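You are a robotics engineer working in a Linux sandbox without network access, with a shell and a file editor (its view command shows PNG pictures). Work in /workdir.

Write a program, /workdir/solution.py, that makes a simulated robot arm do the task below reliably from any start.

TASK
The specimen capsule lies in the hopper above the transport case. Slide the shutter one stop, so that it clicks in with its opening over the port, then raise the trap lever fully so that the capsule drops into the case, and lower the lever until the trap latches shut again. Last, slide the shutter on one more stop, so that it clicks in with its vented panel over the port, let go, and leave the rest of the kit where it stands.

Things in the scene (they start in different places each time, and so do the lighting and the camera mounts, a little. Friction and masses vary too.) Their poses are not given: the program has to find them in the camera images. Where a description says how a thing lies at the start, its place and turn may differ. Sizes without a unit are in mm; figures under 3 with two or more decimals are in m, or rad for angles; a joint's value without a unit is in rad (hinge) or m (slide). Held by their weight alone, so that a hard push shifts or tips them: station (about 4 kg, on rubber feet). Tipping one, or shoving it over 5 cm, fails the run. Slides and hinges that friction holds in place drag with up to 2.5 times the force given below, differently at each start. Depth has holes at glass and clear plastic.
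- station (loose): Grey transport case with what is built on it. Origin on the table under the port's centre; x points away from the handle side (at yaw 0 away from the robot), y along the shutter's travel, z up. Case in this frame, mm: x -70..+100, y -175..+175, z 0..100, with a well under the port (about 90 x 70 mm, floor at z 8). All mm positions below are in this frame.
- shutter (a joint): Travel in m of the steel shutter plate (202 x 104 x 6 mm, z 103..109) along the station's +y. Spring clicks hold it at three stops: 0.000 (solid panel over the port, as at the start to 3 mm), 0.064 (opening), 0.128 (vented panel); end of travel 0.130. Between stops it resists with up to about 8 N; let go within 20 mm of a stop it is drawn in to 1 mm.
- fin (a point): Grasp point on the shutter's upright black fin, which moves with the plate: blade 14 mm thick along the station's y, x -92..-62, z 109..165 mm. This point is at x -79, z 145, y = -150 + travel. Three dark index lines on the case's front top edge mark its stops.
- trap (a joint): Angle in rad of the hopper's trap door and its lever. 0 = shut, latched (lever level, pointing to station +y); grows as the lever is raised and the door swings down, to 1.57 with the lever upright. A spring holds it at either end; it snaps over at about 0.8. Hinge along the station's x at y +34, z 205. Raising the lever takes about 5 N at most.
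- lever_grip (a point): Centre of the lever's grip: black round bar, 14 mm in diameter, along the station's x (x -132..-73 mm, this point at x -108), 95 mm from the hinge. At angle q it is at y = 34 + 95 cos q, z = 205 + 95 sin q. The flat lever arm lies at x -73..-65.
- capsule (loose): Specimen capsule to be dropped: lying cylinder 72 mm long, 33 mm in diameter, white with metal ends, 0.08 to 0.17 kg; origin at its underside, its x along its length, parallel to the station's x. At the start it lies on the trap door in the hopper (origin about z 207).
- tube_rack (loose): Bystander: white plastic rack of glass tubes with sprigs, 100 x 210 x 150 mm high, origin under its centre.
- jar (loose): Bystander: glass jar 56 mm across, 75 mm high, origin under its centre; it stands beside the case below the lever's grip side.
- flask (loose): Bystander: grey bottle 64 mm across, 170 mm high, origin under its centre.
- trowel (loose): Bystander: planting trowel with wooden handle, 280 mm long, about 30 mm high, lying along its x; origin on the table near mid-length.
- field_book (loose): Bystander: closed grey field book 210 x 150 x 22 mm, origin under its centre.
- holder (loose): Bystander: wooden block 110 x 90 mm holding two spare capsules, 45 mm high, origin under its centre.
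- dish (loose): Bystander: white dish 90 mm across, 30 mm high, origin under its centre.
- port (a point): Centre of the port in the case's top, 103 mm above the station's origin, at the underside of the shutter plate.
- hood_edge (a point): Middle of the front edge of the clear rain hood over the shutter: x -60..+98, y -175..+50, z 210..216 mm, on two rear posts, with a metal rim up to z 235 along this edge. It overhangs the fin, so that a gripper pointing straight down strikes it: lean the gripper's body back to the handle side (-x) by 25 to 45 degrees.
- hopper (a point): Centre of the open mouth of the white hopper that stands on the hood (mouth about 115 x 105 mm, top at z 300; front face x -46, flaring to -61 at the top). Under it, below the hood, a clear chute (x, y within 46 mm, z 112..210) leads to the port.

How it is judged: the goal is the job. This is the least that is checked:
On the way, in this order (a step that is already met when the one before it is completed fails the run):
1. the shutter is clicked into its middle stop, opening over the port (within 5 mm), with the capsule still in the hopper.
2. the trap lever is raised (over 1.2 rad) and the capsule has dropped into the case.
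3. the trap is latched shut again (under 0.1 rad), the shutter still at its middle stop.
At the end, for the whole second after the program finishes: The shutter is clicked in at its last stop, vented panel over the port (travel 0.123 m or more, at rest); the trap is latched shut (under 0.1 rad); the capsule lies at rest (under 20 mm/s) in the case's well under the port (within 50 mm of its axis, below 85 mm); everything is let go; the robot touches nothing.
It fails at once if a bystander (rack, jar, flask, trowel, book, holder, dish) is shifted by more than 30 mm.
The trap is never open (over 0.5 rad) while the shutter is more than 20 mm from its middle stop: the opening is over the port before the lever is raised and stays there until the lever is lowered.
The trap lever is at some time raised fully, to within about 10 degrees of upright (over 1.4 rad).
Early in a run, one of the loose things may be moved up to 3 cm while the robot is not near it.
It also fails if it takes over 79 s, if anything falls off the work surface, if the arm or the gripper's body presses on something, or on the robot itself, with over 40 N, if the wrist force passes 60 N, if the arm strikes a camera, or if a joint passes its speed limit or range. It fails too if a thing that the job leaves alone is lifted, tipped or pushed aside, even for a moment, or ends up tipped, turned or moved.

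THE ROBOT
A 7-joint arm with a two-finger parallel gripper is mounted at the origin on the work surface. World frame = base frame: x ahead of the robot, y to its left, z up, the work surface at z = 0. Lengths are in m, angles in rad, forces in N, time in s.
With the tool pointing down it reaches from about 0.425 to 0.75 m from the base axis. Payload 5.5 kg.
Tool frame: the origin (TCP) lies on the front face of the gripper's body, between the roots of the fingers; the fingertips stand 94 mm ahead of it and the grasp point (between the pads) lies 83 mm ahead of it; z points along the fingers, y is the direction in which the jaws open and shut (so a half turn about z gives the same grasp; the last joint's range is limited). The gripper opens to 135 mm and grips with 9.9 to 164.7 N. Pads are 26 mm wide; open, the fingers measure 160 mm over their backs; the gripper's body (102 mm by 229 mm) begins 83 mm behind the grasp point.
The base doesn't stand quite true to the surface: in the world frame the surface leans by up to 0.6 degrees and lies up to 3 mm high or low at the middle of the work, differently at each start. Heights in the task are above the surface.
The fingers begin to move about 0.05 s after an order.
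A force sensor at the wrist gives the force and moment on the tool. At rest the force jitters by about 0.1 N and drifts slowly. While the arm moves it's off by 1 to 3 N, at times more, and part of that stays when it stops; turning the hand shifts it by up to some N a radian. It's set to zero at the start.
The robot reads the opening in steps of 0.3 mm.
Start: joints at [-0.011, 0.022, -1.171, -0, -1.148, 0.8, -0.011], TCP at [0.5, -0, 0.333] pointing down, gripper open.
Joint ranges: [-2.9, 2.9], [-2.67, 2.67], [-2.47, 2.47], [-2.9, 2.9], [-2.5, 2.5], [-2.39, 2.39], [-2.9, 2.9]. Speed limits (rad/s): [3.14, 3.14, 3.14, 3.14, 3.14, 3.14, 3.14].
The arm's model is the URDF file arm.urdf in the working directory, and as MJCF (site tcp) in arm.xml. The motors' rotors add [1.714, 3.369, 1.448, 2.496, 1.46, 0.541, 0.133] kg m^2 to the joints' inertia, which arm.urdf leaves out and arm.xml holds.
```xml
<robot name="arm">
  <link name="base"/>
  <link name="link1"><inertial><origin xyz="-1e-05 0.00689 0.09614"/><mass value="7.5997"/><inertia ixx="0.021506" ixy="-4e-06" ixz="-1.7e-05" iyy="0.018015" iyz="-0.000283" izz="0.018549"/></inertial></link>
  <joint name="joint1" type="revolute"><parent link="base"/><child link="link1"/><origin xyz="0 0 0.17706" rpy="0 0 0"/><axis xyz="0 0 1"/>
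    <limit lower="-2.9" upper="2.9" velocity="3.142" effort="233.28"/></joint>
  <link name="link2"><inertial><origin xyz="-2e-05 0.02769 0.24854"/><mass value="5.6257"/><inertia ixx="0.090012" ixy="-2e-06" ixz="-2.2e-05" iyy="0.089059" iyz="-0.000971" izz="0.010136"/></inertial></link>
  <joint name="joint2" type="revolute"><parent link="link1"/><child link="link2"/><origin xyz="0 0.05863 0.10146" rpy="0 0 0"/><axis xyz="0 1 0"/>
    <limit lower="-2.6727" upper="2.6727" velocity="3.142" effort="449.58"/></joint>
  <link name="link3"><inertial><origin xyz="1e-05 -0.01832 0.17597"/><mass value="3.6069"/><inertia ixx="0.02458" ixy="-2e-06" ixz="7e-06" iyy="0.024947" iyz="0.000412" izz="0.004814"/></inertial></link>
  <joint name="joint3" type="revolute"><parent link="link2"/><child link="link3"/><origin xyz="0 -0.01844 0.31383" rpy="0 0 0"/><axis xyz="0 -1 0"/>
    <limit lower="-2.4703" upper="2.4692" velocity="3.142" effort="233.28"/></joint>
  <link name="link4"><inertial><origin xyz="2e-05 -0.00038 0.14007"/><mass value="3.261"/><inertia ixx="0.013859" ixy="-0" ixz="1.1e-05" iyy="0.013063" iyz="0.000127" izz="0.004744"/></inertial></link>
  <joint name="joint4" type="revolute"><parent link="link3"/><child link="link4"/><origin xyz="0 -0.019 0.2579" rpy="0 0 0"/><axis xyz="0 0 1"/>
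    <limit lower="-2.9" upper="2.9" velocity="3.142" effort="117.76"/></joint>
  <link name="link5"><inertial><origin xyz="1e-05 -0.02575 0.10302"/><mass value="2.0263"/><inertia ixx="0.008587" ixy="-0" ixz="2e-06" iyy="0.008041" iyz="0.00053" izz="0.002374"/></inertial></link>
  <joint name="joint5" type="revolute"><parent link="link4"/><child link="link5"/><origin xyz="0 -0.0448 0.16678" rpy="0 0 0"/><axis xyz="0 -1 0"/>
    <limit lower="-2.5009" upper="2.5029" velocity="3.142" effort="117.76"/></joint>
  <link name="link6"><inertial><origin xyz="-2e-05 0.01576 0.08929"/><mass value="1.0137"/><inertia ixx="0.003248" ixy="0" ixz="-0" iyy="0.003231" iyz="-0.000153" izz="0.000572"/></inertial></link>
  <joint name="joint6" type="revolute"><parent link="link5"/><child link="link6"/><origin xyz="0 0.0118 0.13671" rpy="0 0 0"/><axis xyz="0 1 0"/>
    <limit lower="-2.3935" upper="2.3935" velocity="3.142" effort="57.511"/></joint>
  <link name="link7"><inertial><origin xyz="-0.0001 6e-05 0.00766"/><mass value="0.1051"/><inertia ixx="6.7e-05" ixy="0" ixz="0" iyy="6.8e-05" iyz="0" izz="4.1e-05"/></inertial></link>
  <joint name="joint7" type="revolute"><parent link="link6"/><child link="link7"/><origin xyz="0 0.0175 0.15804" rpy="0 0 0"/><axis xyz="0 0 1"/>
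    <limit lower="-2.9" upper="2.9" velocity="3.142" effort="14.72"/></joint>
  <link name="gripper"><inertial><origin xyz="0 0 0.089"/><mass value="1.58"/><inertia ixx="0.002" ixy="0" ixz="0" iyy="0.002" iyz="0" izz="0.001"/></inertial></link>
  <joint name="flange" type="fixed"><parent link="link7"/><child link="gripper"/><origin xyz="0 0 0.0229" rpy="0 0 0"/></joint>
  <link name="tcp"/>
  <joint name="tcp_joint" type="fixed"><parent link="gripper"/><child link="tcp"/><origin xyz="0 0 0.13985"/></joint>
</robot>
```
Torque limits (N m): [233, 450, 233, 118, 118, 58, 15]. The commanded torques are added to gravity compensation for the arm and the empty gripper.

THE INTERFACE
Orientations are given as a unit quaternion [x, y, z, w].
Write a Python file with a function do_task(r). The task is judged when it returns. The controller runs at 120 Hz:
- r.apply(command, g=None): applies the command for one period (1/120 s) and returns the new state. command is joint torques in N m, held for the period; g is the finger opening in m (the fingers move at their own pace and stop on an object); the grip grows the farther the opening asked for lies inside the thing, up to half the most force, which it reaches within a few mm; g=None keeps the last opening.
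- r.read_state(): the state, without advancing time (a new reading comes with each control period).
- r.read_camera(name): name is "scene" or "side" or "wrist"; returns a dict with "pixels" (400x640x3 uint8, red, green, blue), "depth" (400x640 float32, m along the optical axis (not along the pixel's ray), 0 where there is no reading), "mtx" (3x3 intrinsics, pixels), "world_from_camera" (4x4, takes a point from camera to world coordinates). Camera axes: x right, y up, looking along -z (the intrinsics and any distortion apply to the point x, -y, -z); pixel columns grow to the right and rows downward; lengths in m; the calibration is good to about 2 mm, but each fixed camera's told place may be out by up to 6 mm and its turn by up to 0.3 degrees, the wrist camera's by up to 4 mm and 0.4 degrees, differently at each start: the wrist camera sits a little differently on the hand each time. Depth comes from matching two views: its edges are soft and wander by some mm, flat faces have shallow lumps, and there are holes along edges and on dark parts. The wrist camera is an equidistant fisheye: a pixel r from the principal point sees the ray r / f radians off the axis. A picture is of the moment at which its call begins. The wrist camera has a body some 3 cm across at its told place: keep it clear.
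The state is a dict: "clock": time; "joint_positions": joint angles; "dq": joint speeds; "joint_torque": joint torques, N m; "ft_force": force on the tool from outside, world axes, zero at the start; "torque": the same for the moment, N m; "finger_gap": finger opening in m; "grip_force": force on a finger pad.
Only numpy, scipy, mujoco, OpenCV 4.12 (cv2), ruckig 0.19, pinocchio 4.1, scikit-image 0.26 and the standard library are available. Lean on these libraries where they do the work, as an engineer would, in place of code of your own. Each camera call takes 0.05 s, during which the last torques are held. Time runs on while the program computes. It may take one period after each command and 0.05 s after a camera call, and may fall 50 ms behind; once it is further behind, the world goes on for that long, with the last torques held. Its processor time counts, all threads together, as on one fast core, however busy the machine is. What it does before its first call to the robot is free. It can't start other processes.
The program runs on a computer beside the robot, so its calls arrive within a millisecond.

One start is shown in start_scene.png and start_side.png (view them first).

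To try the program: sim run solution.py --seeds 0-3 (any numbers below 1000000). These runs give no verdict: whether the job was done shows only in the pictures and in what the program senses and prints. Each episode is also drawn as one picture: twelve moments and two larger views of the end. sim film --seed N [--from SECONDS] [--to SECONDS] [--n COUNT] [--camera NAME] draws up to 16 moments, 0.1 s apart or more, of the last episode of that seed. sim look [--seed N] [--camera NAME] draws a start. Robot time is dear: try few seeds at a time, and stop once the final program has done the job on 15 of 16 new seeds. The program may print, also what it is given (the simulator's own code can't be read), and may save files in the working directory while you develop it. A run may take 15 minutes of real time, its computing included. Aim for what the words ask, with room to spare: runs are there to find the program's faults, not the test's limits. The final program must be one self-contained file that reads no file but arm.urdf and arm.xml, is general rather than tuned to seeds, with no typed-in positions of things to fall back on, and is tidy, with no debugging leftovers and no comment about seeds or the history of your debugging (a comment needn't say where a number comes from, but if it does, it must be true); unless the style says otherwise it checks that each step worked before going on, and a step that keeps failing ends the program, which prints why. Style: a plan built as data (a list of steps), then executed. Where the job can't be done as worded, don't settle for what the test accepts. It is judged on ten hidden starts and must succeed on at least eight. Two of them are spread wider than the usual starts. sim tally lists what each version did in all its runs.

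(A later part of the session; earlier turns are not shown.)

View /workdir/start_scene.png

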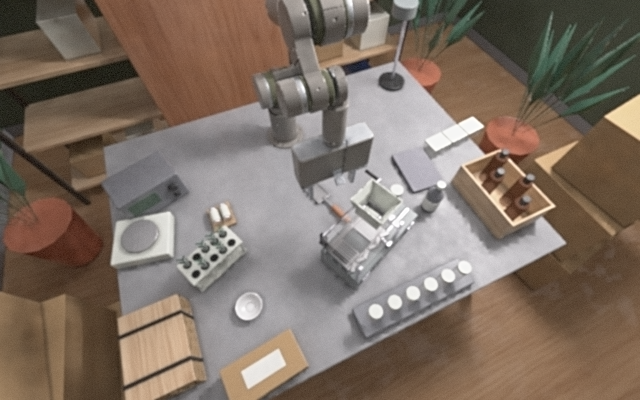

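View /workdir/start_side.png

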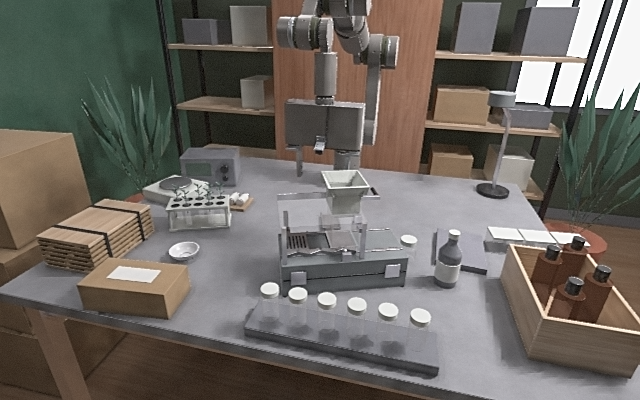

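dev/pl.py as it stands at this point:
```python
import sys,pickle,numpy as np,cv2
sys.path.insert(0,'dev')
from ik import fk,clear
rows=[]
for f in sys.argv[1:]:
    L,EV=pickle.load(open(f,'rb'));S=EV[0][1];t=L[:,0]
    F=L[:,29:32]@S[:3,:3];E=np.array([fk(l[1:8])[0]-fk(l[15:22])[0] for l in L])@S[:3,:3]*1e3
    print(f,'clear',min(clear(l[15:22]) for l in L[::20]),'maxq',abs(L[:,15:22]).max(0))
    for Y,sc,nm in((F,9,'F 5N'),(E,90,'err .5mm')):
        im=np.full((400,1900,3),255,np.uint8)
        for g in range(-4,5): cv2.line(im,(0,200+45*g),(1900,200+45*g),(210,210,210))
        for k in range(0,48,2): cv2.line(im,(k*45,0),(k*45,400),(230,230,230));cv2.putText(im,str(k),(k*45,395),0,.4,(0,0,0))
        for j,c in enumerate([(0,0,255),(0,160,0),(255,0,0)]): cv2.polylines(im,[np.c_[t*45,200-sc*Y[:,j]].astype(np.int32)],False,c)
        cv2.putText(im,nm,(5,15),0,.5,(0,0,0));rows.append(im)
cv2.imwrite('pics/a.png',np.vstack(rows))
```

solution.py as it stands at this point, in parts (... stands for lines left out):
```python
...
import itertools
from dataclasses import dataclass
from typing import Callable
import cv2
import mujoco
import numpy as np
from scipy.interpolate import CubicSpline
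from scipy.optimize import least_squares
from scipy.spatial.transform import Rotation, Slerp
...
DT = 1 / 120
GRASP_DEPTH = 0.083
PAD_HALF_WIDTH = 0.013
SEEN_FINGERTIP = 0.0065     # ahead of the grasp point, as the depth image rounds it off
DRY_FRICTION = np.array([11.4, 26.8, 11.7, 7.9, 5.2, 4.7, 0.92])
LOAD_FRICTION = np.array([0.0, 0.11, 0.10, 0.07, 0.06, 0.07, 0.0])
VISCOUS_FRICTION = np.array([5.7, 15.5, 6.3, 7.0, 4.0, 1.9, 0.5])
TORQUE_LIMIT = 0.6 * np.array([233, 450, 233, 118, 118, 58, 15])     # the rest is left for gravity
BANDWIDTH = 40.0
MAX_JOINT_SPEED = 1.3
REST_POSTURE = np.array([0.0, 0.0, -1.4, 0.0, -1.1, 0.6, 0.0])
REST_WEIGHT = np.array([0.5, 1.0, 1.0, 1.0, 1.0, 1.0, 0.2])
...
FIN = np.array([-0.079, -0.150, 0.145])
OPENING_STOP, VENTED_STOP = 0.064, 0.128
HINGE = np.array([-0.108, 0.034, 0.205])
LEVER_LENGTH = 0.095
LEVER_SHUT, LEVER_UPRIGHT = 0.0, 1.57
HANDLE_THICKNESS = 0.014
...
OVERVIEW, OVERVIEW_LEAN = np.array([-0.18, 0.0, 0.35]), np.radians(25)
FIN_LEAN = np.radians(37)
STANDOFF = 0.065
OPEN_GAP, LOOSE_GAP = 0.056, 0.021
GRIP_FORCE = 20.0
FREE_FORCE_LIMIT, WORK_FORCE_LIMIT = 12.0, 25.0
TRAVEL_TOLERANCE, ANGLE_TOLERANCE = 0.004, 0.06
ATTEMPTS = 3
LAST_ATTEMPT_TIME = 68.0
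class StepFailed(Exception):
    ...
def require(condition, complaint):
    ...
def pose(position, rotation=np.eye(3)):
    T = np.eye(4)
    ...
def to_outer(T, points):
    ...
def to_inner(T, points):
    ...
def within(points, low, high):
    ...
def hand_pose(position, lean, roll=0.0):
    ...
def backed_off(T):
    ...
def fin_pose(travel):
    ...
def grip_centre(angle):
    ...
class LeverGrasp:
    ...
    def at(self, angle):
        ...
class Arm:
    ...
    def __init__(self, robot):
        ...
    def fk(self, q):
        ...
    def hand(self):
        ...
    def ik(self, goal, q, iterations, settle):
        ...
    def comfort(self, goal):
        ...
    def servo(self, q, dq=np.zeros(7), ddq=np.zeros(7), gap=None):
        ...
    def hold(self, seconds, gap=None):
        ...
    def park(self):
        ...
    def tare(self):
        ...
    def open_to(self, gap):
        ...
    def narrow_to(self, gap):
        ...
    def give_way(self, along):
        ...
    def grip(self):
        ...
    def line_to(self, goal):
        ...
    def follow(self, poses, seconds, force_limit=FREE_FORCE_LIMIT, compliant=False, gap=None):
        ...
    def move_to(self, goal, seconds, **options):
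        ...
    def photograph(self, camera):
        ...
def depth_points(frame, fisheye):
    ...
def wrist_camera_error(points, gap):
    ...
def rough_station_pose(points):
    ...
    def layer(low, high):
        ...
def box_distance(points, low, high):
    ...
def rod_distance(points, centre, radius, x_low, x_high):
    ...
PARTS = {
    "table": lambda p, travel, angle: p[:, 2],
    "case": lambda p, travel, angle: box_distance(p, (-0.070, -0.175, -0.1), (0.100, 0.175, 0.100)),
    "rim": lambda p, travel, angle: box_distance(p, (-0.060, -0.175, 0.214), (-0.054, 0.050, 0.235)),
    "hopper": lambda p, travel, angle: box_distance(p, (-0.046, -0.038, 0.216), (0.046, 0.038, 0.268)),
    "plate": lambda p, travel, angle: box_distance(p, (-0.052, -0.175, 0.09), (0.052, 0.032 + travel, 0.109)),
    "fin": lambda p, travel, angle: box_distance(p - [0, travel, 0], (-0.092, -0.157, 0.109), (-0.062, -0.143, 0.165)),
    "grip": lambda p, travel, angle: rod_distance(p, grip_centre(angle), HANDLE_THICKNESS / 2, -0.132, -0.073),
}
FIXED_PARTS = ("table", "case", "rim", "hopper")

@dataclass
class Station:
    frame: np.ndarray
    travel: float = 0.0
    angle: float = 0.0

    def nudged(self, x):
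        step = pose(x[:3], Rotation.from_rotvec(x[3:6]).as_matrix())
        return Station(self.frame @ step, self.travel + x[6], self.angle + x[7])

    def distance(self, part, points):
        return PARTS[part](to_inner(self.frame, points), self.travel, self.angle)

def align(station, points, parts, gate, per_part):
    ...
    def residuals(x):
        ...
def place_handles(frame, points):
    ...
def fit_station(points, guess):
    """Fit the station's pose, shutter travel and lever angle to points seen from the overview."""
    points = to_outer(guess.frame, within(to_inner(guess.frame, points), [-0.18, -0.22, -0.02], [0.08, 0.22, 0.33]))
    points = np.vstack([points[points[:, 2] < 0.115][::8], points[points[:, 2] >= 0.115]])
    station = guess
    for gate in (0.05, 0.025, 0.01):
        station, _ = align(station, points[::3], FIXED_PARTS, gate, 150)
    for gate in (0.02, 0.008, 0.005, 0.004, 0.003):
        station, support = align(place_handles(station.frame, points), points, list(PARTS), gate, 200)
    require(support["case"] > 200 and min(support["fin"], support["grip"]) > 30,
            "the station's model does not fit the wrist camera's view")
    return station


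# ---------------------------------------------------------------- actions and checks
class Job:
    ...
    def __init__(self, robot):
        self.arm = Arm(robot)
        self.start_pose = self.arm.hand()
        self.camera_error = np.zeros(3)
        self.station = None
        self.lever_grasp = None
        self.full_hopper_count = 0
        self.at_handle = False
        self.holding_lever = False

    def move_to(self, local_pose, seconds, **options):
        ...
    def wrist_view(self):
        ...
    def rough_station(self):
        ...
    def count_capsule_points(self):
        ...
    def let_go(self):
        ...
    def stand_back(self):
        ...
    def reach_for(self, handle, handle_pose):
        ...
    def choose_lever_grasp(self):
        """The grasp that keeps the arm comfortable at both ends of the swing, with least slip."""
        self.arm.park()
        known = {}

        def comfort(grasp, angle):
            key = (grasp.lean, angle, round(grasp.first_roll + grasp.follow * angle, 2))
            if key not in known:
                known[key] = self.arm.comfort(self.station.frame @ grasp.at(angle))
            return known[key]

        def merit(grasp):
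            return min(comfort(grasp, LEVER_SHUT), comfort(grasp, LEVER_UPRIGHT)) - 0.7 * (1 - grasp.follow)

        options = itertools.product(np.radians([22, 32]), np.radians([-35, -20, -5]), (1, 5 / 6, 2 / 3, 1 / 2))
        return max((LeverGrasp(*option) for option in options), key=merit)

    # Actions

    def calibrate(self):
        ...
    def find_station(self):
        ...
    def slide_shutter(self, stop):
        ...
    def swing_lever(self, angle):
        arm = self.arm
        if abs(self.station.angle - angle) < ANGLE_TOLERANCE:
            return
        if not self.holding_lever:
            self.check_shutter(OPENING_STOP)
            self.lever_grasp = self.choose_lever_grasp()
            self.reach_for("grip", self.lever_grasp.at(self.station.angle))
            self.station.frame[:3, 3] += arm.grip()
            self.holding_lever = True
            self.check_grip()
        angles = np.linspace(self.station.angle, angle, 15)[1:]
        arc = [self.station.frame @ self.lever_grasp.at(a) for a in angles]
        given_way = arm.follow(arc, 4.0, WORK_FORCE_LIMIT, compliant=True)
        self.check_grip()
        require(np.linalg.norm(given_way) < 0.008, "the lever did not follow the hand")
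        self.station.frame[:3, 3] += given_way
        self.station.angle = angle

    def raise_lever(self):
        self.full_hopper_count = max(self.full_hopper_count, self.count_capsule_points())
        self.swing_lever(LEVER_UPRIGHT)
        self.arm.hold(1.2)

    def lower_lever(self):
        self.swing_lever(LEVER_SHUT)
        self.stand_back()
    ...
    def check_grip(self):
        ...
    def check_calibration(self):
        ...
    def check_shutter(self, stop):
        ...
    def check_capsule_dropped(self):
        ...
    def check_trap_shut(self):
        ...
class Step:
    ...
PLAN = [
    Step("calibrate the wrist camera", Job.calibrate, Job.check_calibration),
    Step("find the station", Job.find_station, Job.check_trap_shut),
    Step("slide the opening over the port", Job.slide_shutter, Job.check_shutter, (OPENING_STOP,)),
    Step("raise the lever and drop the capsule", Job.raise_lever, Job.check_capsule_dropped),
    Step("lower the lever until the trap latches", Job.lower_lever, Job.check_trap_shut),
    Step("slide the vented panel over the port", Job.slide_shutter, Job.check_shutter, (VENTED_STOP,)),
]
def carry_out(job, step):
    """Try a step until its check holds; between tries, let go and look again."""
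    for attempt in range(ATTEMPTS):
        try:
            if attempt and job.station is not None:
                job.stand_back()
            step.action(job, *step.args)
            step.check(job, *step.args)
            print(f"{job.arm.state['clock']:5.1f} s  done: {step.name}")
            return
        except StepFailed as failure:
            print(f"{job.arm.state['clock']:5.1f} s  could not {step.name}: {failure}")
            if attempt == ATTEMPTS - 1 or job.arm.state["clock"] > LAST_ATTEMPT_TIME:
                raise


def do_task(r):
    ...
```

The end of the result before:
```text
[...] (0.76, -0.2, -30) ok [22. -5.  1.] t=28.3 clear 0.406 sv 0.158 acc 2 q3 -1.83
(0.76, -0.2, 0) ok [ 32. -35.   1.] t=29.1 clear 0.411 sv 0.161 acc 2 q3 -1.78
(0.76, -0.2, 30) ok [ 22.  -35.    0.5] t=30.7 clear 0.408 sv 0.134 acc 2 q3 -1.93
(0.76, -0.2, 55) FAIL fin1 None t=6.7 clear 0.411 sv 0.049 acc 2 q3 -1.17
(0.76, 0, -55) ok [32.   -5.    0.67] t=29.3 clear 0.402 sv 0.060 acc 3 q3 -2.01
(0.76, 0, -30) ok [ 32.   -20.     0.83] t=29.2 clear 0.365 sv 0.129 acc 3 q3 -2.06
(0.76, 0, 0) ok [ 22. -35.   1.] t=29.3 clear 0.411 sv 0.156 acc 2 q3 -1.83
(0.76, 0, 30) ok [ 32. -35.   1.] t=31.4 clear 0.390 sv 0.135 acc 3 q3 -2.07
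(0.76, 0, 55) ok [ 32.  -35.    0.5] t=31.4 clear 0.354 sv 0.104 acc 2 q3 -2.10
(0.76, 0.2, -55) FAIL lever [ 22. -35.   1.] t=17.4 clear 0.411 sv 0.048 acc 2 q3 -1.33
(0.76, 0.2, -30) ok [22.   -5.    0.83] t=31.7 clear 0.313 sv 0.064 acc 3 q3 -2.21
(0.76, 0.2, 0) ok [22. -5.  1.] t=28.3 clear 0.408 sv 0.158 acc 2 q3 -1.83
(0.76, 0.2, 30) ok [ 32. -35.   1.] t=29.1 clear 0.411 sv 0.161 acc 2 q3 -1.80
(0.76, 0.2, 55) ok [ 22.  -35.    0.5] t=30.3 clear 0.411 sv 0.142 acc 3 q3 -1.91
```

```bash
cd /workdir; sed -i 's/np.radians(\[-35, -20, -5\])/np.radians([-35, -20, -5, 10])/' solution.py
cat > dev/inj.py <<'E'

Job.choose_lever_grasp=lambda self: LeverGrasp(np.radians(32),np.radians(-20),0.5)
_once=set()
def find(job):
    Job.find_station(job); job.station=job.station.nudged(np.array([.015,-.02,0,0,0,0,0,0]))
PLAN[1].action=find
def chk(job):
    if 'c' not in _once:
        _once.add('c'); raise StepFailed('injected')
    Job.check_capsule_dropped(job)
PLAN[3].check=chk
E
rm data/L_*; cat solution.py dev/tail.py dev/inj.py > dev/injected.py; sim run dev/injected.py --seeds 6; python dev/pl.py data/L_*
```

View /workdir/pics/a.png

```text
seed 6: ran (35.01 s, 1.27 s of it while the program computed)
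  peaks (forces smoothed over 0.04 s; joint_speed as a share of its limit): {'wrist_N': 8.79, 'joint_speed': 0.41}
  printed:
      1.0 s  done: calibrate the wrist camera
       t=3.0 [672.6  10.6   2. ] [ 0.05  0.32 13.68] travel 1.3 angle -0.012
      3.0 s  done: find the station
      4.6 s  could not slide the opening over the port: the fin has moved
       t=6.1 [673.    9.8   2. ] [ 0.08  0.29 13.68] travel 1.9 angle -0.010
       follow [0. 0. 0.] peak 9.1 grip 0
       t=14.8 [672.6  11.2   2. ] [ 0.08  0.27 13.73] travel 63.8 angle -0.010
     14.8 s  done: slide the opening over the port
       count_capsule_points 143
       grip [-0.1  0.2 -0. ] peak 4.1 gap 13.5
       follow [-0.3  1.6  3.4] peak 8.9 grip 34
     25.5 s  could not raise the lever and drop the capsule: injected
       t=28.3 [671.2  17.1   1.9] [ 0.03  0.25 13.7 ] travel 57.2 angle 1.626
       count_capsule_points 0
       count_capsule_points 0
     29.7 s  done: raise the lever and drop the capsule
     29.7 s  could not lower the lever until the trap latches: the shutter is at 57 mm instead of 64 mm
       t=31.2 [671.1  17.5   1.9] [-0.04  0.24 13.73] travel 56.9 angle 1.637
     31.2 s  could not lower the lever until the trap latches: the shutter is at 57 mm instead of 64 mm
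       t=32.9 [671.1  17.5   1.9] [-1.000e-02  2.800e-01  1.371e+01] travel 56.8 angle 1.637
     32.9 s  could not lower the lever until the trap latches: the shutter is at 57 mm instead of 64 mm
    Giving up: the shutter is at 57 mm instead of 64 mm
seed 6 drawn, picture: /workdir/pics/film_15_6.png
1 run
(array([0.5 , 0.  , 0.25]), array([[-1.,  0.,  0.],
       [-0.,  1., -0.],
       [-0., -0., -1.]]))
data/L_673_11.pkl clear 0.38066264307416453 maxq [0.79 0.59 1.92 0.73 1.21 1.09 0.99]
```

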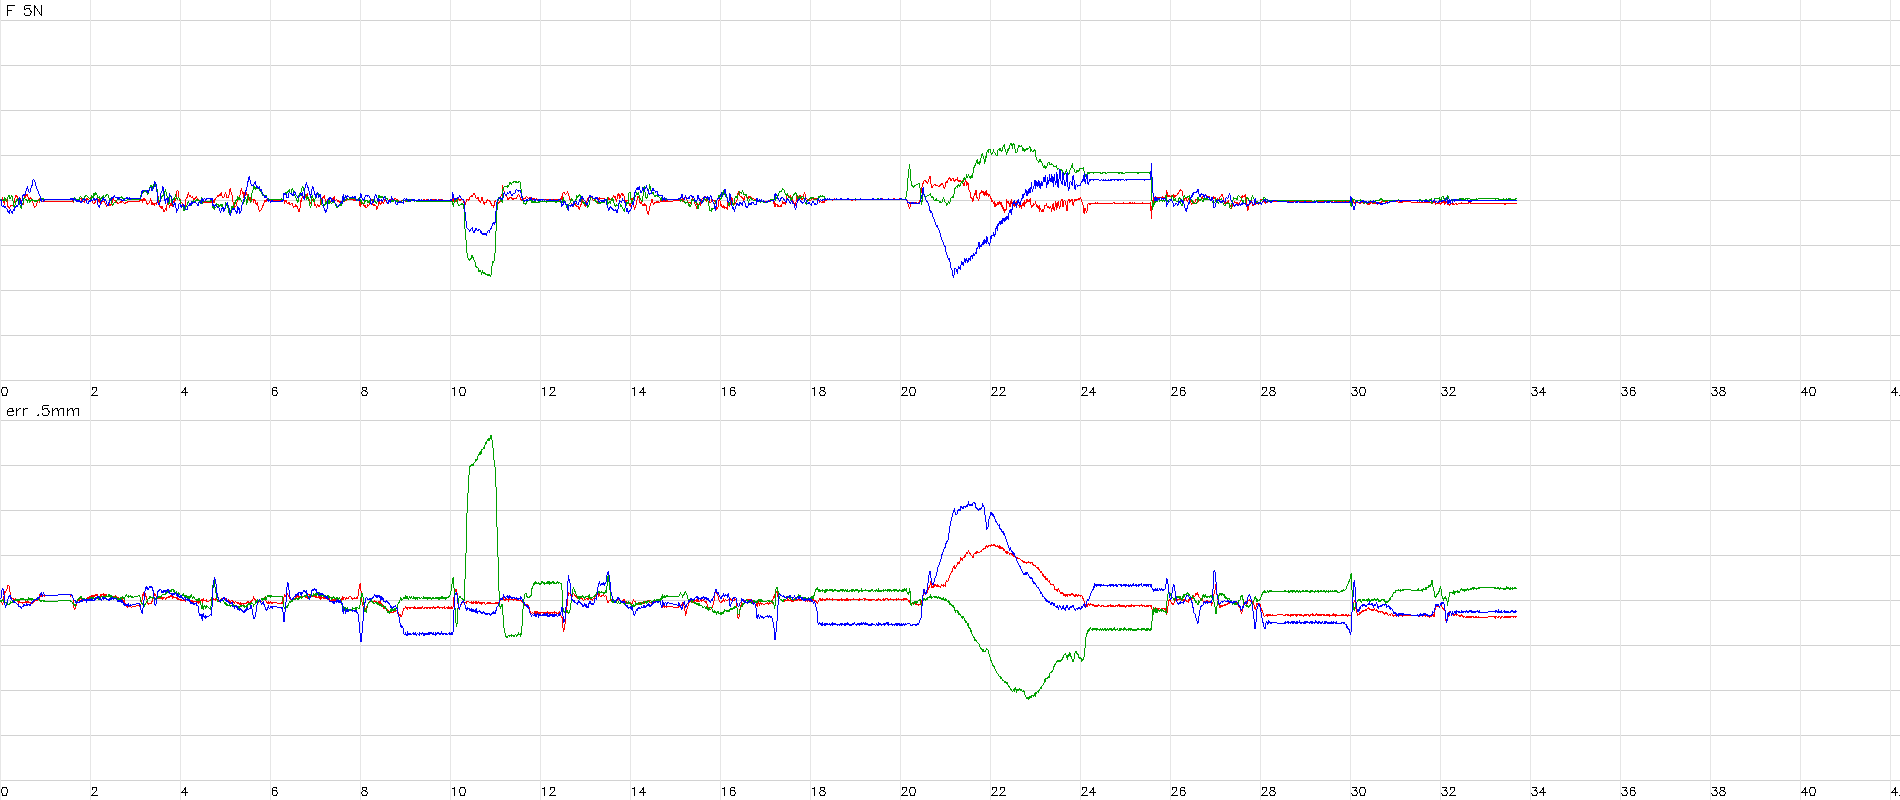

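```bash
cd /workdir; cat > dev/ed4.py <<'E'
exec(open('dev/ed.py').read().split('rep("SEEN')[0])
rep('''            "the station's model does not fit the wrist camera's view")
    return station
''','''            "the station's model does not fit the wrist camera's view")
    if station.angle > 0.3:     # only the level lever fixes the pose along y, so keep the old pose
        return place_handles(guess.frame, points)
    return station
''')
rep('''            self.check_shutter(OPENING_STOP)
            self.lever_grasp''','''            self.lever_grasp''')
rep('''    def raise_lever(self):
''','''    def raise_lever(self):
        self.check_shutter(OPENING_STOP)
''')
rep("self.station.frame[:3, 3] += arm.grip()","self.given_way = arm.grip()")
between("        arc = [","        self.station.angle = angle",'''        arc = [pose(self.given_way) @ self.station.frame @ self.lever_grasp.at(a) for a in angles]
        self.given_way += arm.follow(arc, 4.0, WORK_FORCE_LIMIT, compliant=True)
        self.check_grip()
        require(np.linalg.norm(self.given_way) < 0.012, "the lever did not follow the hand")
''')
rep('''        self.lever_grasp = None
''','''        self.lever_grasp = None
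        self.given_way = np.zeros(3)
''')
open('solution.py','w').write(s)
E
python dev/ed4.py; rm data/L_*; cat solution.py dev/tail.py dev/inj.py > dev/injected.py; sim run dev/injected.py --seeds 6
```

```text
seed 6: ran (52.19 s, 1.07 s of it while the program computed)
  peaks (forces smoothed over 0.04 s; joint_speed as a share of its limit): {'wrist_N': 8.85, 'joint_speed': 0.42}
  printed:
      1.0 s  done: calibrate the wrist camera
       t=2.7 [672.8  10.7   2.1] [ 0.07  0.24 13.67] travel 1.3 angle -0.010
      2.7 s  done: find the station
      4.4 s  could not slide the opening over the port: the fin has moved
       t=5.9 [673.2  10.1   2.1] [ 0.06  0.18 13.76] travel 1.8 angle -0.006
       follow [0. 0. 0.] peak 9.7 grip 0
       t=14.7 [672.7  11.    2.1] [ 0.04  0.26 13.71] travel 63.7 angle -0.009
     14.7 s  done: slide the opening over the port
       count_capsule_points 144
       grip [-0.1  0.3 -0. ] peak 4.0 gap 13.5
       follow [-0.3  1.6  3.5] peak 8.6 grip 33
     25.4 s  could not raise the lever and drop the capsule: injected
       t=28.1 [672.7  11.    2.1] [ 0.04  0.26 13.71] travel 64.0 angle 1.586
       count_capsule_points 0
       count_capsule_points 0
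     29.7 s  done: raise the lever and drop the capsule
       grip [-0.4  1.2  1.1] peak 8.1 gap 13.5
       follow [-0.4  0.   0.2] peak 8.8 grip 36
       t=41.8 [672.7  11.    2.1] [1.000e-02 2.400e-01 1.377e+01] travel 63.8 angle -0.008
     41.8 s  done: lower the lever until the trap latches
       follow [0. 0. 0.] peak 9.1 grip 0
       t=50.7 [673.   10.3   2.1] [ 0.02  0.24 13.65] travel 128.4 angle -0.008
     50.7 s  done: slide the vented panel over the port
seed 6 drawn, picture: /workdir/pics/film_16_6.png
1 run
```

```bash
cd /workdir; cat > dev/ed5.py <<'E'
exec(open('dev/ed.py').read().split('rep("SEEN')[0])
rep('''done: {step.name}")''','''done: {step.name}" + (f" ({job.station})" if job.station else ""))''')
rep('''    def nudged(self, x):
''','''    def __str__(self):
        x, y = self.frame[:2, 3] * 1000
        yaw = np.degrees(np.arctan2(self.frame[1, 0], self.frame[0, 0]))
        return (f"station at {x:.0f}, {y:.0f} mm, {yaw:.1f} deg; "
                f"shutter {self.travel * 1000:.0f} mm; lever {self.angle:.2f} rad")

    def nudged(self, x):
        """A copy changed by x: shift (3), rotation vector (3), travel, angle."""
''')
open('solution.py','w').write(s)
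E
python dev/ed5.py; sed -n '385,600p' solution.py; sim run solution.py --seeds 100-107
```

```text
        return np.concatenate([trial.distance(part, p) for part, p in samples.items()] + [0.01 * x])

    fit = least_squares(residuals, np.zeros(8), loss="soft_l1", f_scale=gate / 4,
                        x_scale=[1, 1, 1, 5, 5, 5, 1, 10], max_nfev=4)
    return station.nudged(fit.x), {part: len(p) for part, p in groups.items()}


def place_handles(frame, points):
    """First estimate of the shutter's travel and the lever's angle, given the station's pose."""
    local = to_inner(frame, points)
    fin = within(local, [-0.100, -0.20, 0.125], [-0.078, 0.03, 0.170])
    ahead = within(local, [-0.140, -0.03, 0.18], [-0.085, 0.18, 0.33]) - HINGE
    grip = ahead[abs(np.hypot(ahead[:, 1], ahead[:, 2]) - LEVER_LENGTH) < 0.035]
    require(len(fin) > 30, "the wrist camera does not see the fin")
    require(len(grip) > 30, "the wrist camera does not see the lever's grip")
    travel = min(np.arange(-0.03, 0.16, 0.002), key=lambda t: np.minimum(abs(PARTS["fin"](fin, t, 0)), 0.004).sum())
    centre = np.median(grip, axis=0) - [0, 0, 0.005]    # the camera sees the bar's upper side
    return Station(frame, travel, np.arctan2(centre[2], centre[1]))


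def fit_station(points, guess):
    """Fit the station's pose, shutter travel and lever angle to points seen from the overview."""
    points = to_outer(guess.frame, within(to_inner(guess.frame, points), [-0.18, -0.22, -0.02], [0.08, 0.22, 0.33]))
    points = np.vstack([points[points[:, 2] < 0.115][::8], points[points[:, 2] >= 0.115]])
    station = guess
    for gate in (0.05, 0.025, 0.01):
        station, _ = align(station, points[::3], FIXED_PARTS, gate, 150)
    for gate in (0.02, 0.008, 0.005, 0.004, 0.003):
        station, support = align(place_handles(station.frame, points), points, list(PARTS), gate, 200)
    require(support["case"] > 200 and min(support["fin"], support["grip"]) > 30,
            "the station's model does not fit the wrist camera's view")
    if station.angle > 0.3:     # only the level lever fixes the pose along y, so keep the old pose
        return place_handles(guess.frame, points)
    return station


# ---------------------------------------------------------------- actions and checks

class Job:
    """What is known of the station, and the actions and checks that the plan is made of."""

    def __init__(self, robot):
        self.arm = Arm(robot)
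        self.start_pose = self.arm.hand()
        self.camera_error = np.zeros(3)
        self.station = None
        self.lever_grasp = None
        self.given_way = np.zeros(3)
        self.full_hopper_count = 0
        self.at_handle = False
        self.holding_lever = False

    def move_to(self, local_pose, seconds, **options):
        self.arm.move_to(self.station.frame @ local_pose, seconds, **options)

    def wrist_view(self):
        """World points seen by the wrist camera, corrected for its mounting, without the hand."""
        self.arm.hold(0.1)
        points = self.arm.photograph("wrist")
        hand = self.arm.hand()
        points = to_inner(hand, points) - self.camera_error
        return to_outer(hand, points[points[:, 2] > 0.02])

    def rough_station(self):
        return Station(rough_station_pose(np.vstack([self.arm.photograph("scene"), self.arm.photograph("side")])))

    def count_capsule_points(self):
        local = to_inner(self.station.frame, self.arm.photograph("scene"))
        return len(within(local, [-0.027, -0.018, 0.222], [0.027, 0.018, 0.255]))

    def let_go(self):
        """Open the fingers and back off from whichever handle they are at."""
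        if self.at_handle:
            self.arm.open_to(OPEN_GAP)
            self.holding_lever = False
            self.arm.move_to(backed_off(self.arm.hand()), 0.9, force_limit=WORK_FORCE_LIMIT)
            self.at_handle = False
            self.arm.tare()

    def stand_back(self):
        """Go to the overview and measure the station anew."""
        self.let_go()
        self.move_to(hand_pose(OVERVIEW, OVERVIEW_LEAN), 1.3, gap=OPEN_GAP)
        points = self.wrist_view()
        try:
            self.station = fit_station(points, self.station)
        except StepFailed:
            self.station = self.rough_station()
            self.station = fit_station(points, self.station)

    def reach_for(self, handle, handle_pose):
        """Hover before a handle, make sure that it is still there, then put the fingers about it."""
        self.move_to(backed_off(handle_pose), 1.4)
        points = self.wrist_view()
        protruding = points[to_inner(self.station.frame, points)[:, 0] < -0.078]
        distance = abs(self.station.distance(handle, protruding))
        require(np.sum(distance < 0.005) > max(30, 0.75 * np.sum(distance < 0.03)), f"the {handle} has moved")
        self.arm.tare()
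        self.at_handle = True
        self.move_to(handle_pose, 1.1)
        self.arm.tare()
        self.arm.narrow_to(LOOSE_GAP)

    def choose_lever_grasp(self):
        """The grasp that keeps the arm comfortable at both ends of the swing, with least slip."""
        self.arm.park()
        known = {}

        def comfort(grasp, angle):
            key = (grasp.lean, angle, round(grasp.first_roll + grasp.follow * angle, 2))
            if key not in known:
                known[key] = self.arm.comfort(self.station.frame @ grasp.at(angle))
            return known[key]

        def merit(grasp):
            return min(comfort(grasp, LEVER_SHUT), comfort(grasp, LEVER_UPRIGHT)) - 0.7 * (1 - grasp.follow)

        options = itertools.product(np.radians([22, 32]), np.radians([-35, -20, -5, 10]), (1, 5 / 6, 2 / 3, 1 / 2))
        return max((LeverGrasp(*option) for option in options), key=merit)

    # Actions

    def calibrate(self):
        """Lift the hand above the kit and see how the wrist camera sits on it."""
        arm = self.arm
        arm.move_to(pose([0, 0, 0.12]) @ self.start_pose, 0.9)
        arm.hold(0.1)
        points = arm.photograph("wrist")
        self.camera_error = wrist_camera_error(to_inner(arm.hand(), points), arm.state["finger_gap"])

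    def find_station(self):
        self.station = self.rough_station()
        self.stand_back()

    def slide_shutter(self, stop):
        if abs(self.station.travel - stop) > TRAVEL_TOLERANCE:
            self.check_trap_shut()
            self.reach_for("fin", fin_pose(self.station.travel))
            self.move_to(fin_pose(stop), 2.0, force_limit=WORK_FORCE_LIMIT)
            self.arm.hold(0.2)
            self.stand_back()

    def swing_lever(self, angle):
        arm = self.arm
        if abs(self.station.angle - angle) < ANGLE_TOLERANCE:
            return
        if not self.holding_lever:
            self.lever_grasp = self.choose_lever_grasp()
            self.reach_for("grip", self.lever_grasp.at(self.station.angle))
            self.given_way = arm.grip()
            self.holding_lever = True
            self.check_grip()
        angles = np.linspace(self.station.angle, angle, 15)[1:]
        arc = [pose(self.given_way) @ self.station.frame @ self.lever_grasp.at(a) for a in angles]
        self.given_way += arm.follow(arc, 4.0, WORK_FORCE_LIMIT, compliant=True)
        self.check_grip()
        require(np.linalg.norm(self.given_way) < 0.012, "the lever did not follow the hand")
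        self.station.angle = angle

    def raise_lever(self):
        self.check_shutter(OPENING_STOP)
        self.full_hopper_count = max(self.full_hopper_count, self.count_capsule_points())
        self.swing_lever(LEVER_UPRIGHT)
        self.arm.hold(1.2)

    def lower_lever(self):
        self.swing_lever(LEVER_SHUT)
        self.stand_back()

    # Checks

    def check_grip(self):
        gap = self.arm.state["finger_gap"]
        require(abs(gap - HANDLE_THICKNESS) < 0.004 and self.arm.state["grip_force"] > 5,
                "the lever's grip is not between the fingers")

    def check_calibration(self):
        require(np.linalg.norm(self.camera_error) < 0.012, "the wrist camera sees the fingers far out of place")

    def check_shutter(self, stop):
        require(abs(self.station.travel - stop) <= TRAVEL_TOLERANCE,
                f"the shutter is at {self.station.travel * 1000:.0f} mm instead of {stop * 1000:.0f} mm")

    def check_capsule_dropped(self):
        if self.full_hopper_count < 15:
            print("The scene camera had no clear view of the capsule, so the drop is not confirmed.")
        require(self.count_capsule_points() < max(15, 0.4 * self.full_hopper_count),
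                "the capsule is still in the hopper")

    def check_trap_shut(self):
        require(self.station.angle < ANGLE_TOLERANCE, f"the lever stands at {self.station.angle:.2f} rad")


# ---------------------------------------------------------------- plan

@dataclass
class Step:
    name: str
    action: Callable
    check: Callable
    args: tuple = ()


PLAN = [
    Step("calibrate the wrist camera", Job.calibrate, Job.check_calibration),
    Step("find the station", Job.find_station, Job.check_trap_shut),
    Step("slide the opening over the port", Job.slide_shutter, Job.check_shutter, (OPENING_STOP,)),
    Step("raise the lever and drop the capsule", Job.raise_lever, Job.check_capsule_dropped),
    Step("lower the lever until the trap latches", Job.lower_lever, Job.check_trap_shut),
    Step("slide the vented panel over the port", Job.slide_shutter, Job.check_shutter, (VENTED_STOP,)),
]


def carry_out(job, step):
    """Try a step until its check holds; between tries, let go and look again."""
    for attempt in range(ATTEMPTS):
seed 100: ran (39.4 s, 1.11 s of it while the program computed)
  peaks (forces smoothed over 0.04 s; joint_speed as a share of its limit): {'wrist_N': 8.23, 'joint_speed': 0.36}
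  printed:
      1.0 s  done: calibrate the wrist camera
      3.1 s  done: find the station (station at 709, 26 mm, -15.8 deg; shutter -1 mm; lever 0.01 rad)
     12.0 s  done: slide the opening over the port (station at 709, 26 mm, -15.8 deg; shutter 63 mm; lever 0.00 rad)
     22.3 s  done: raise the lever and drop the capsule (station at 709, 26 mm, -15.8 deg; shutter 63 mm; lever 1.57 rad)
     29.1 s  done: lower the lever until the trap latches (station at 709, 26 mm, -15.8 deg; shutter 63 mm; lever 0.01 rad)
     37.9 s  done: slide the vented panel over the port (station at 709, 26 mm, -15.8 deg; shutter 129 mm; lever 0.00 rad)
seed 101: ran (41.48 s, 1.07 s of it while the program computed)
  peaks (forces smoothed over 0.04 s; joint_speed as a share of its limit): {'wrist_N': 8.6, 'joint_speed': 0.38}
  printed:
      1.0 s  done: calibrate the wrist camera
      3.5 s  done: find the station (station at 608, 114 mm, -12.5 deg; shutter -0 mm; lever -0.00 rad)
     12.3 s  done: slide the opening over the port (station at 607, 114 mm, -12.6 deg; shutter 64 mm; lever -0.00 rad)
     23.4 s  done: raise the lever and drop the capsule (station at 607, 114 mm, -12.6 deg; shutter 64 mm; lever 1.57 rad)
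     31.2 s  done: lower the lever until the trap latches (station at 607, 114 mm, -12.6 deg; shutter 64 mm; lever -0.00 rad)
     40.0 s  done: slide the vented panel over the port (station at 607, 114 mm, -12.6 deg; shutter 129 mm; lever -0.00 rad)
seed 102: ran (39.87 s, 0.99 s of it while the program computed)
  peaks (forces smoothed over 0.04 s; joint_speed as a share of its limit): {'wrist_N': 10.77, 'joint_speed': 0.35}
  printed:
      1.0 s  done: calibrate the wrist camera
      3.6 s  done: find the station (station at 587, -221 mm, 7.0 deg; shutter 0 mm; lever 0.00 rad)
     12.5 s  done: slide the opening over the port (station at 587, -222 mm, 6.9 deg; shutter 64 mm; lever 0.00 rad)
     22.8 s  done: raise the lever and drop the capsule (station at 587, -222 mm, 6.9 deg; shutter 64 mm; lever 1.57 rad)
     29.6 s  done: lower the lever until the trap latches (station at 587, -221 mm, 6.9 deg; shutter 64 mm; lever -0.00 rad)
     38.4 s  done: slide the vented panel over the port (station at 587, -221 mm, 6.9 deg; shutter 127 mm; lever 0.00 rad)
seed 103: ran (42.01 s, 1.0 s of it while the program computed)
  peaks (forces smoothed over 0.04 s; joint_speed as a share of its limit): {'wrist_N': 8.25, 'joint_speed': 0.37}
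  printed:
      1.0 s  done: calibrate the wrist camera
      2.9 s  done: find the station (station at 653, -111 mm, -7.8 deg; shutter -0 mm; lever 0.00 rad)
     11.9 s  done: slide the opening over the port (station at 653, -111 mm, -7.8 deg; shutter 64 mm; lever 0.00 rad)
     23.5 s  done: raise the lever and drop the capsule (station at 653, -111 mm, -7.8 deg; shutter 64 mm; lever 1.57 rad)
     31.7 s  done: lower the lever until the trap latches (station at 653, -112 mm, -7.8 deg; shutter 63 mm; lever -0.00 rad)
     40.5 s  done: slide the vented panel over the port (station at 652, -111 mm, -7.7 deg; shutter 127 mm; lever 0.00 rad)
seed 104: ran (39.18 s, 0.89 s of it while the program computed)
  peaks (forces smoothed over 0.04 s; joint_speed as a share of its limit): {'wrist_N': 8.1, 'joint_speed': 0.37}
  printed:
      1.0 s  done: calibrate the wrist camera
      2.9 s  done: find the station (station at 662, 162 mm, -4.8 deg; shutter -0 mm; lever -0.00 rad)
     11.8 s  done: slide the opening over the port (station at 662, 162 mm, -4.8 deg; shutter 63 mm; lever -0.00 rad)
     22.1 s  done: raise the lever and drop the capsule (station at 662, 162 mm, -4.8 deg; shutter 63 mm; lever 1.57 rad)
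     28.9 s  done: lower the lever until the trap latches (station at 662, 162 mm, -4.8 deg; shutter 63 mm; lever -0.00 rad)
     37.7 s  done: slide the vented panel over the port (station at 662, 162 mm, -4.8 deg; shutter 127 mm; lever -0.01 rad)
seed 105: ran (39.89 s, 1.04 s of it while the program computed)
  peaks (forces smoothed over 0.04 s; joint_speed as a share of its limit): {'wrist_N': 8.71, 'joint_speed': 0.38}
  printed:
      1.0 s  done: calibrate the wrist camera
      3.0 s  done: find the station (station at 630, 6 mm, -17.3 deg; shutter 1 mm; lever -0.01 rad)
     12.0 s  done: slide the opening over the port (station at 631, 7 mm, -17.2 deg; shutter 64 mm; lever -0.01 rad)
     22.4 s  done: raise the lever and drop the capsule (station at 631, 7 mm, -17.2 deg; shutter 64 mm; lever 1.57 rad)
     29.5 s  done: lower the lever until the trap latches (station at 630, 6 mm, -17.2 deg; shutter 65 mm; lever -0.01 rad)
     38.4 s  done: slide the vented panel over the port (station at 631, 6 mm, -17.2 deg; shutter 128 mm; lever -0.00 rad)
seed 106: ran (41.89 s, 0.88 s of it while the program computed)
  peaks (forces smoothed over 0.04 s; joint_speed as a share of its limit): {'wrist_N': 11.82, 'joint_speed': 0.38}
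  printed:
      1.0 s  done: calibrate the wrist camera
      3.0 s  done: find the station (station at 639, 124 mm, 7.6 deg; shutter 0 mm; lever -0.00 rad)
     11.8 s  done: slide the opening over the port (station at 639, 123 mm, 7.7 deg; shutter 64 mm; lever -0.01 rad)
     23.5 s  done: raise the lever and drop the capsule (station at 639, 123 mm, 7.7 deg; shutter 64 mm; lever 1.57 rad)
     31.7 s  done: lower the lever until the trap latches (station at 639, 124 mm, 7.7 deg; shutter 63 mm; lever -0.00 rad)
     40.5 s  done: slide the vented panel over the port (station at 639, 124 mm, 7.7 deg; shutter 127 mm; lever -0.00 rad)
seed 107: ran (41.39 s, 0.99 s of it while the program computed)
  peaks (forces smoothed over 0.04 s; joint_speed as a share of its limit): {'wrist_N': 9.67, 'joint_speed': 0.34}
  printed:
      1.0 s  done: calibrate the wrist camera
      2.9 s  done: find the station (station at 678, -40 mm, -0.2 deg; shutter 0 mm; lever -0.00 rad)
     11.7 s  done: slide the opening over the port (station at 679, -39 mm, -0.1 deg; shutter 63 mm; lever -0.00 rad)
     23.1 s  done: raise the lever and drop the capsule (station at 679, -39 mm, -0.1 deg; shutter 63 mm; lever 1.57 rad)
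     31.0 s  done: lower the lever until the trap latches (station at 679, -39 mm, -0.1 deg; shutter 63 mm; lever -0.00 rad)
     39.8 s  done: slide the vented panel over the port (station at 679, -39 mm, -0.1 deg; shutter 126 mm; lever -0.00 rad)
seed 100 drawn, picture: /workdir/pics/film_24_100.png
seed 101 drawn, picture: /workdir/pics/film_24_101.png
seed 102 drawn, picture: /workdir/pics/film_24_102.png
seed 103 drawn, picture: /workdir/pics/film_24_103.png
seed 104 drawn, picture: /workdir/pics/film_24_104.png
seed 105 drawn, picture: /workdir/pics/film_24_105.png
seed 106 drawn, picture: /workdir/pics/film_24_106.png
seed 107 drawn, picture: /workdir/pics/film_24_107.png
8 run
```

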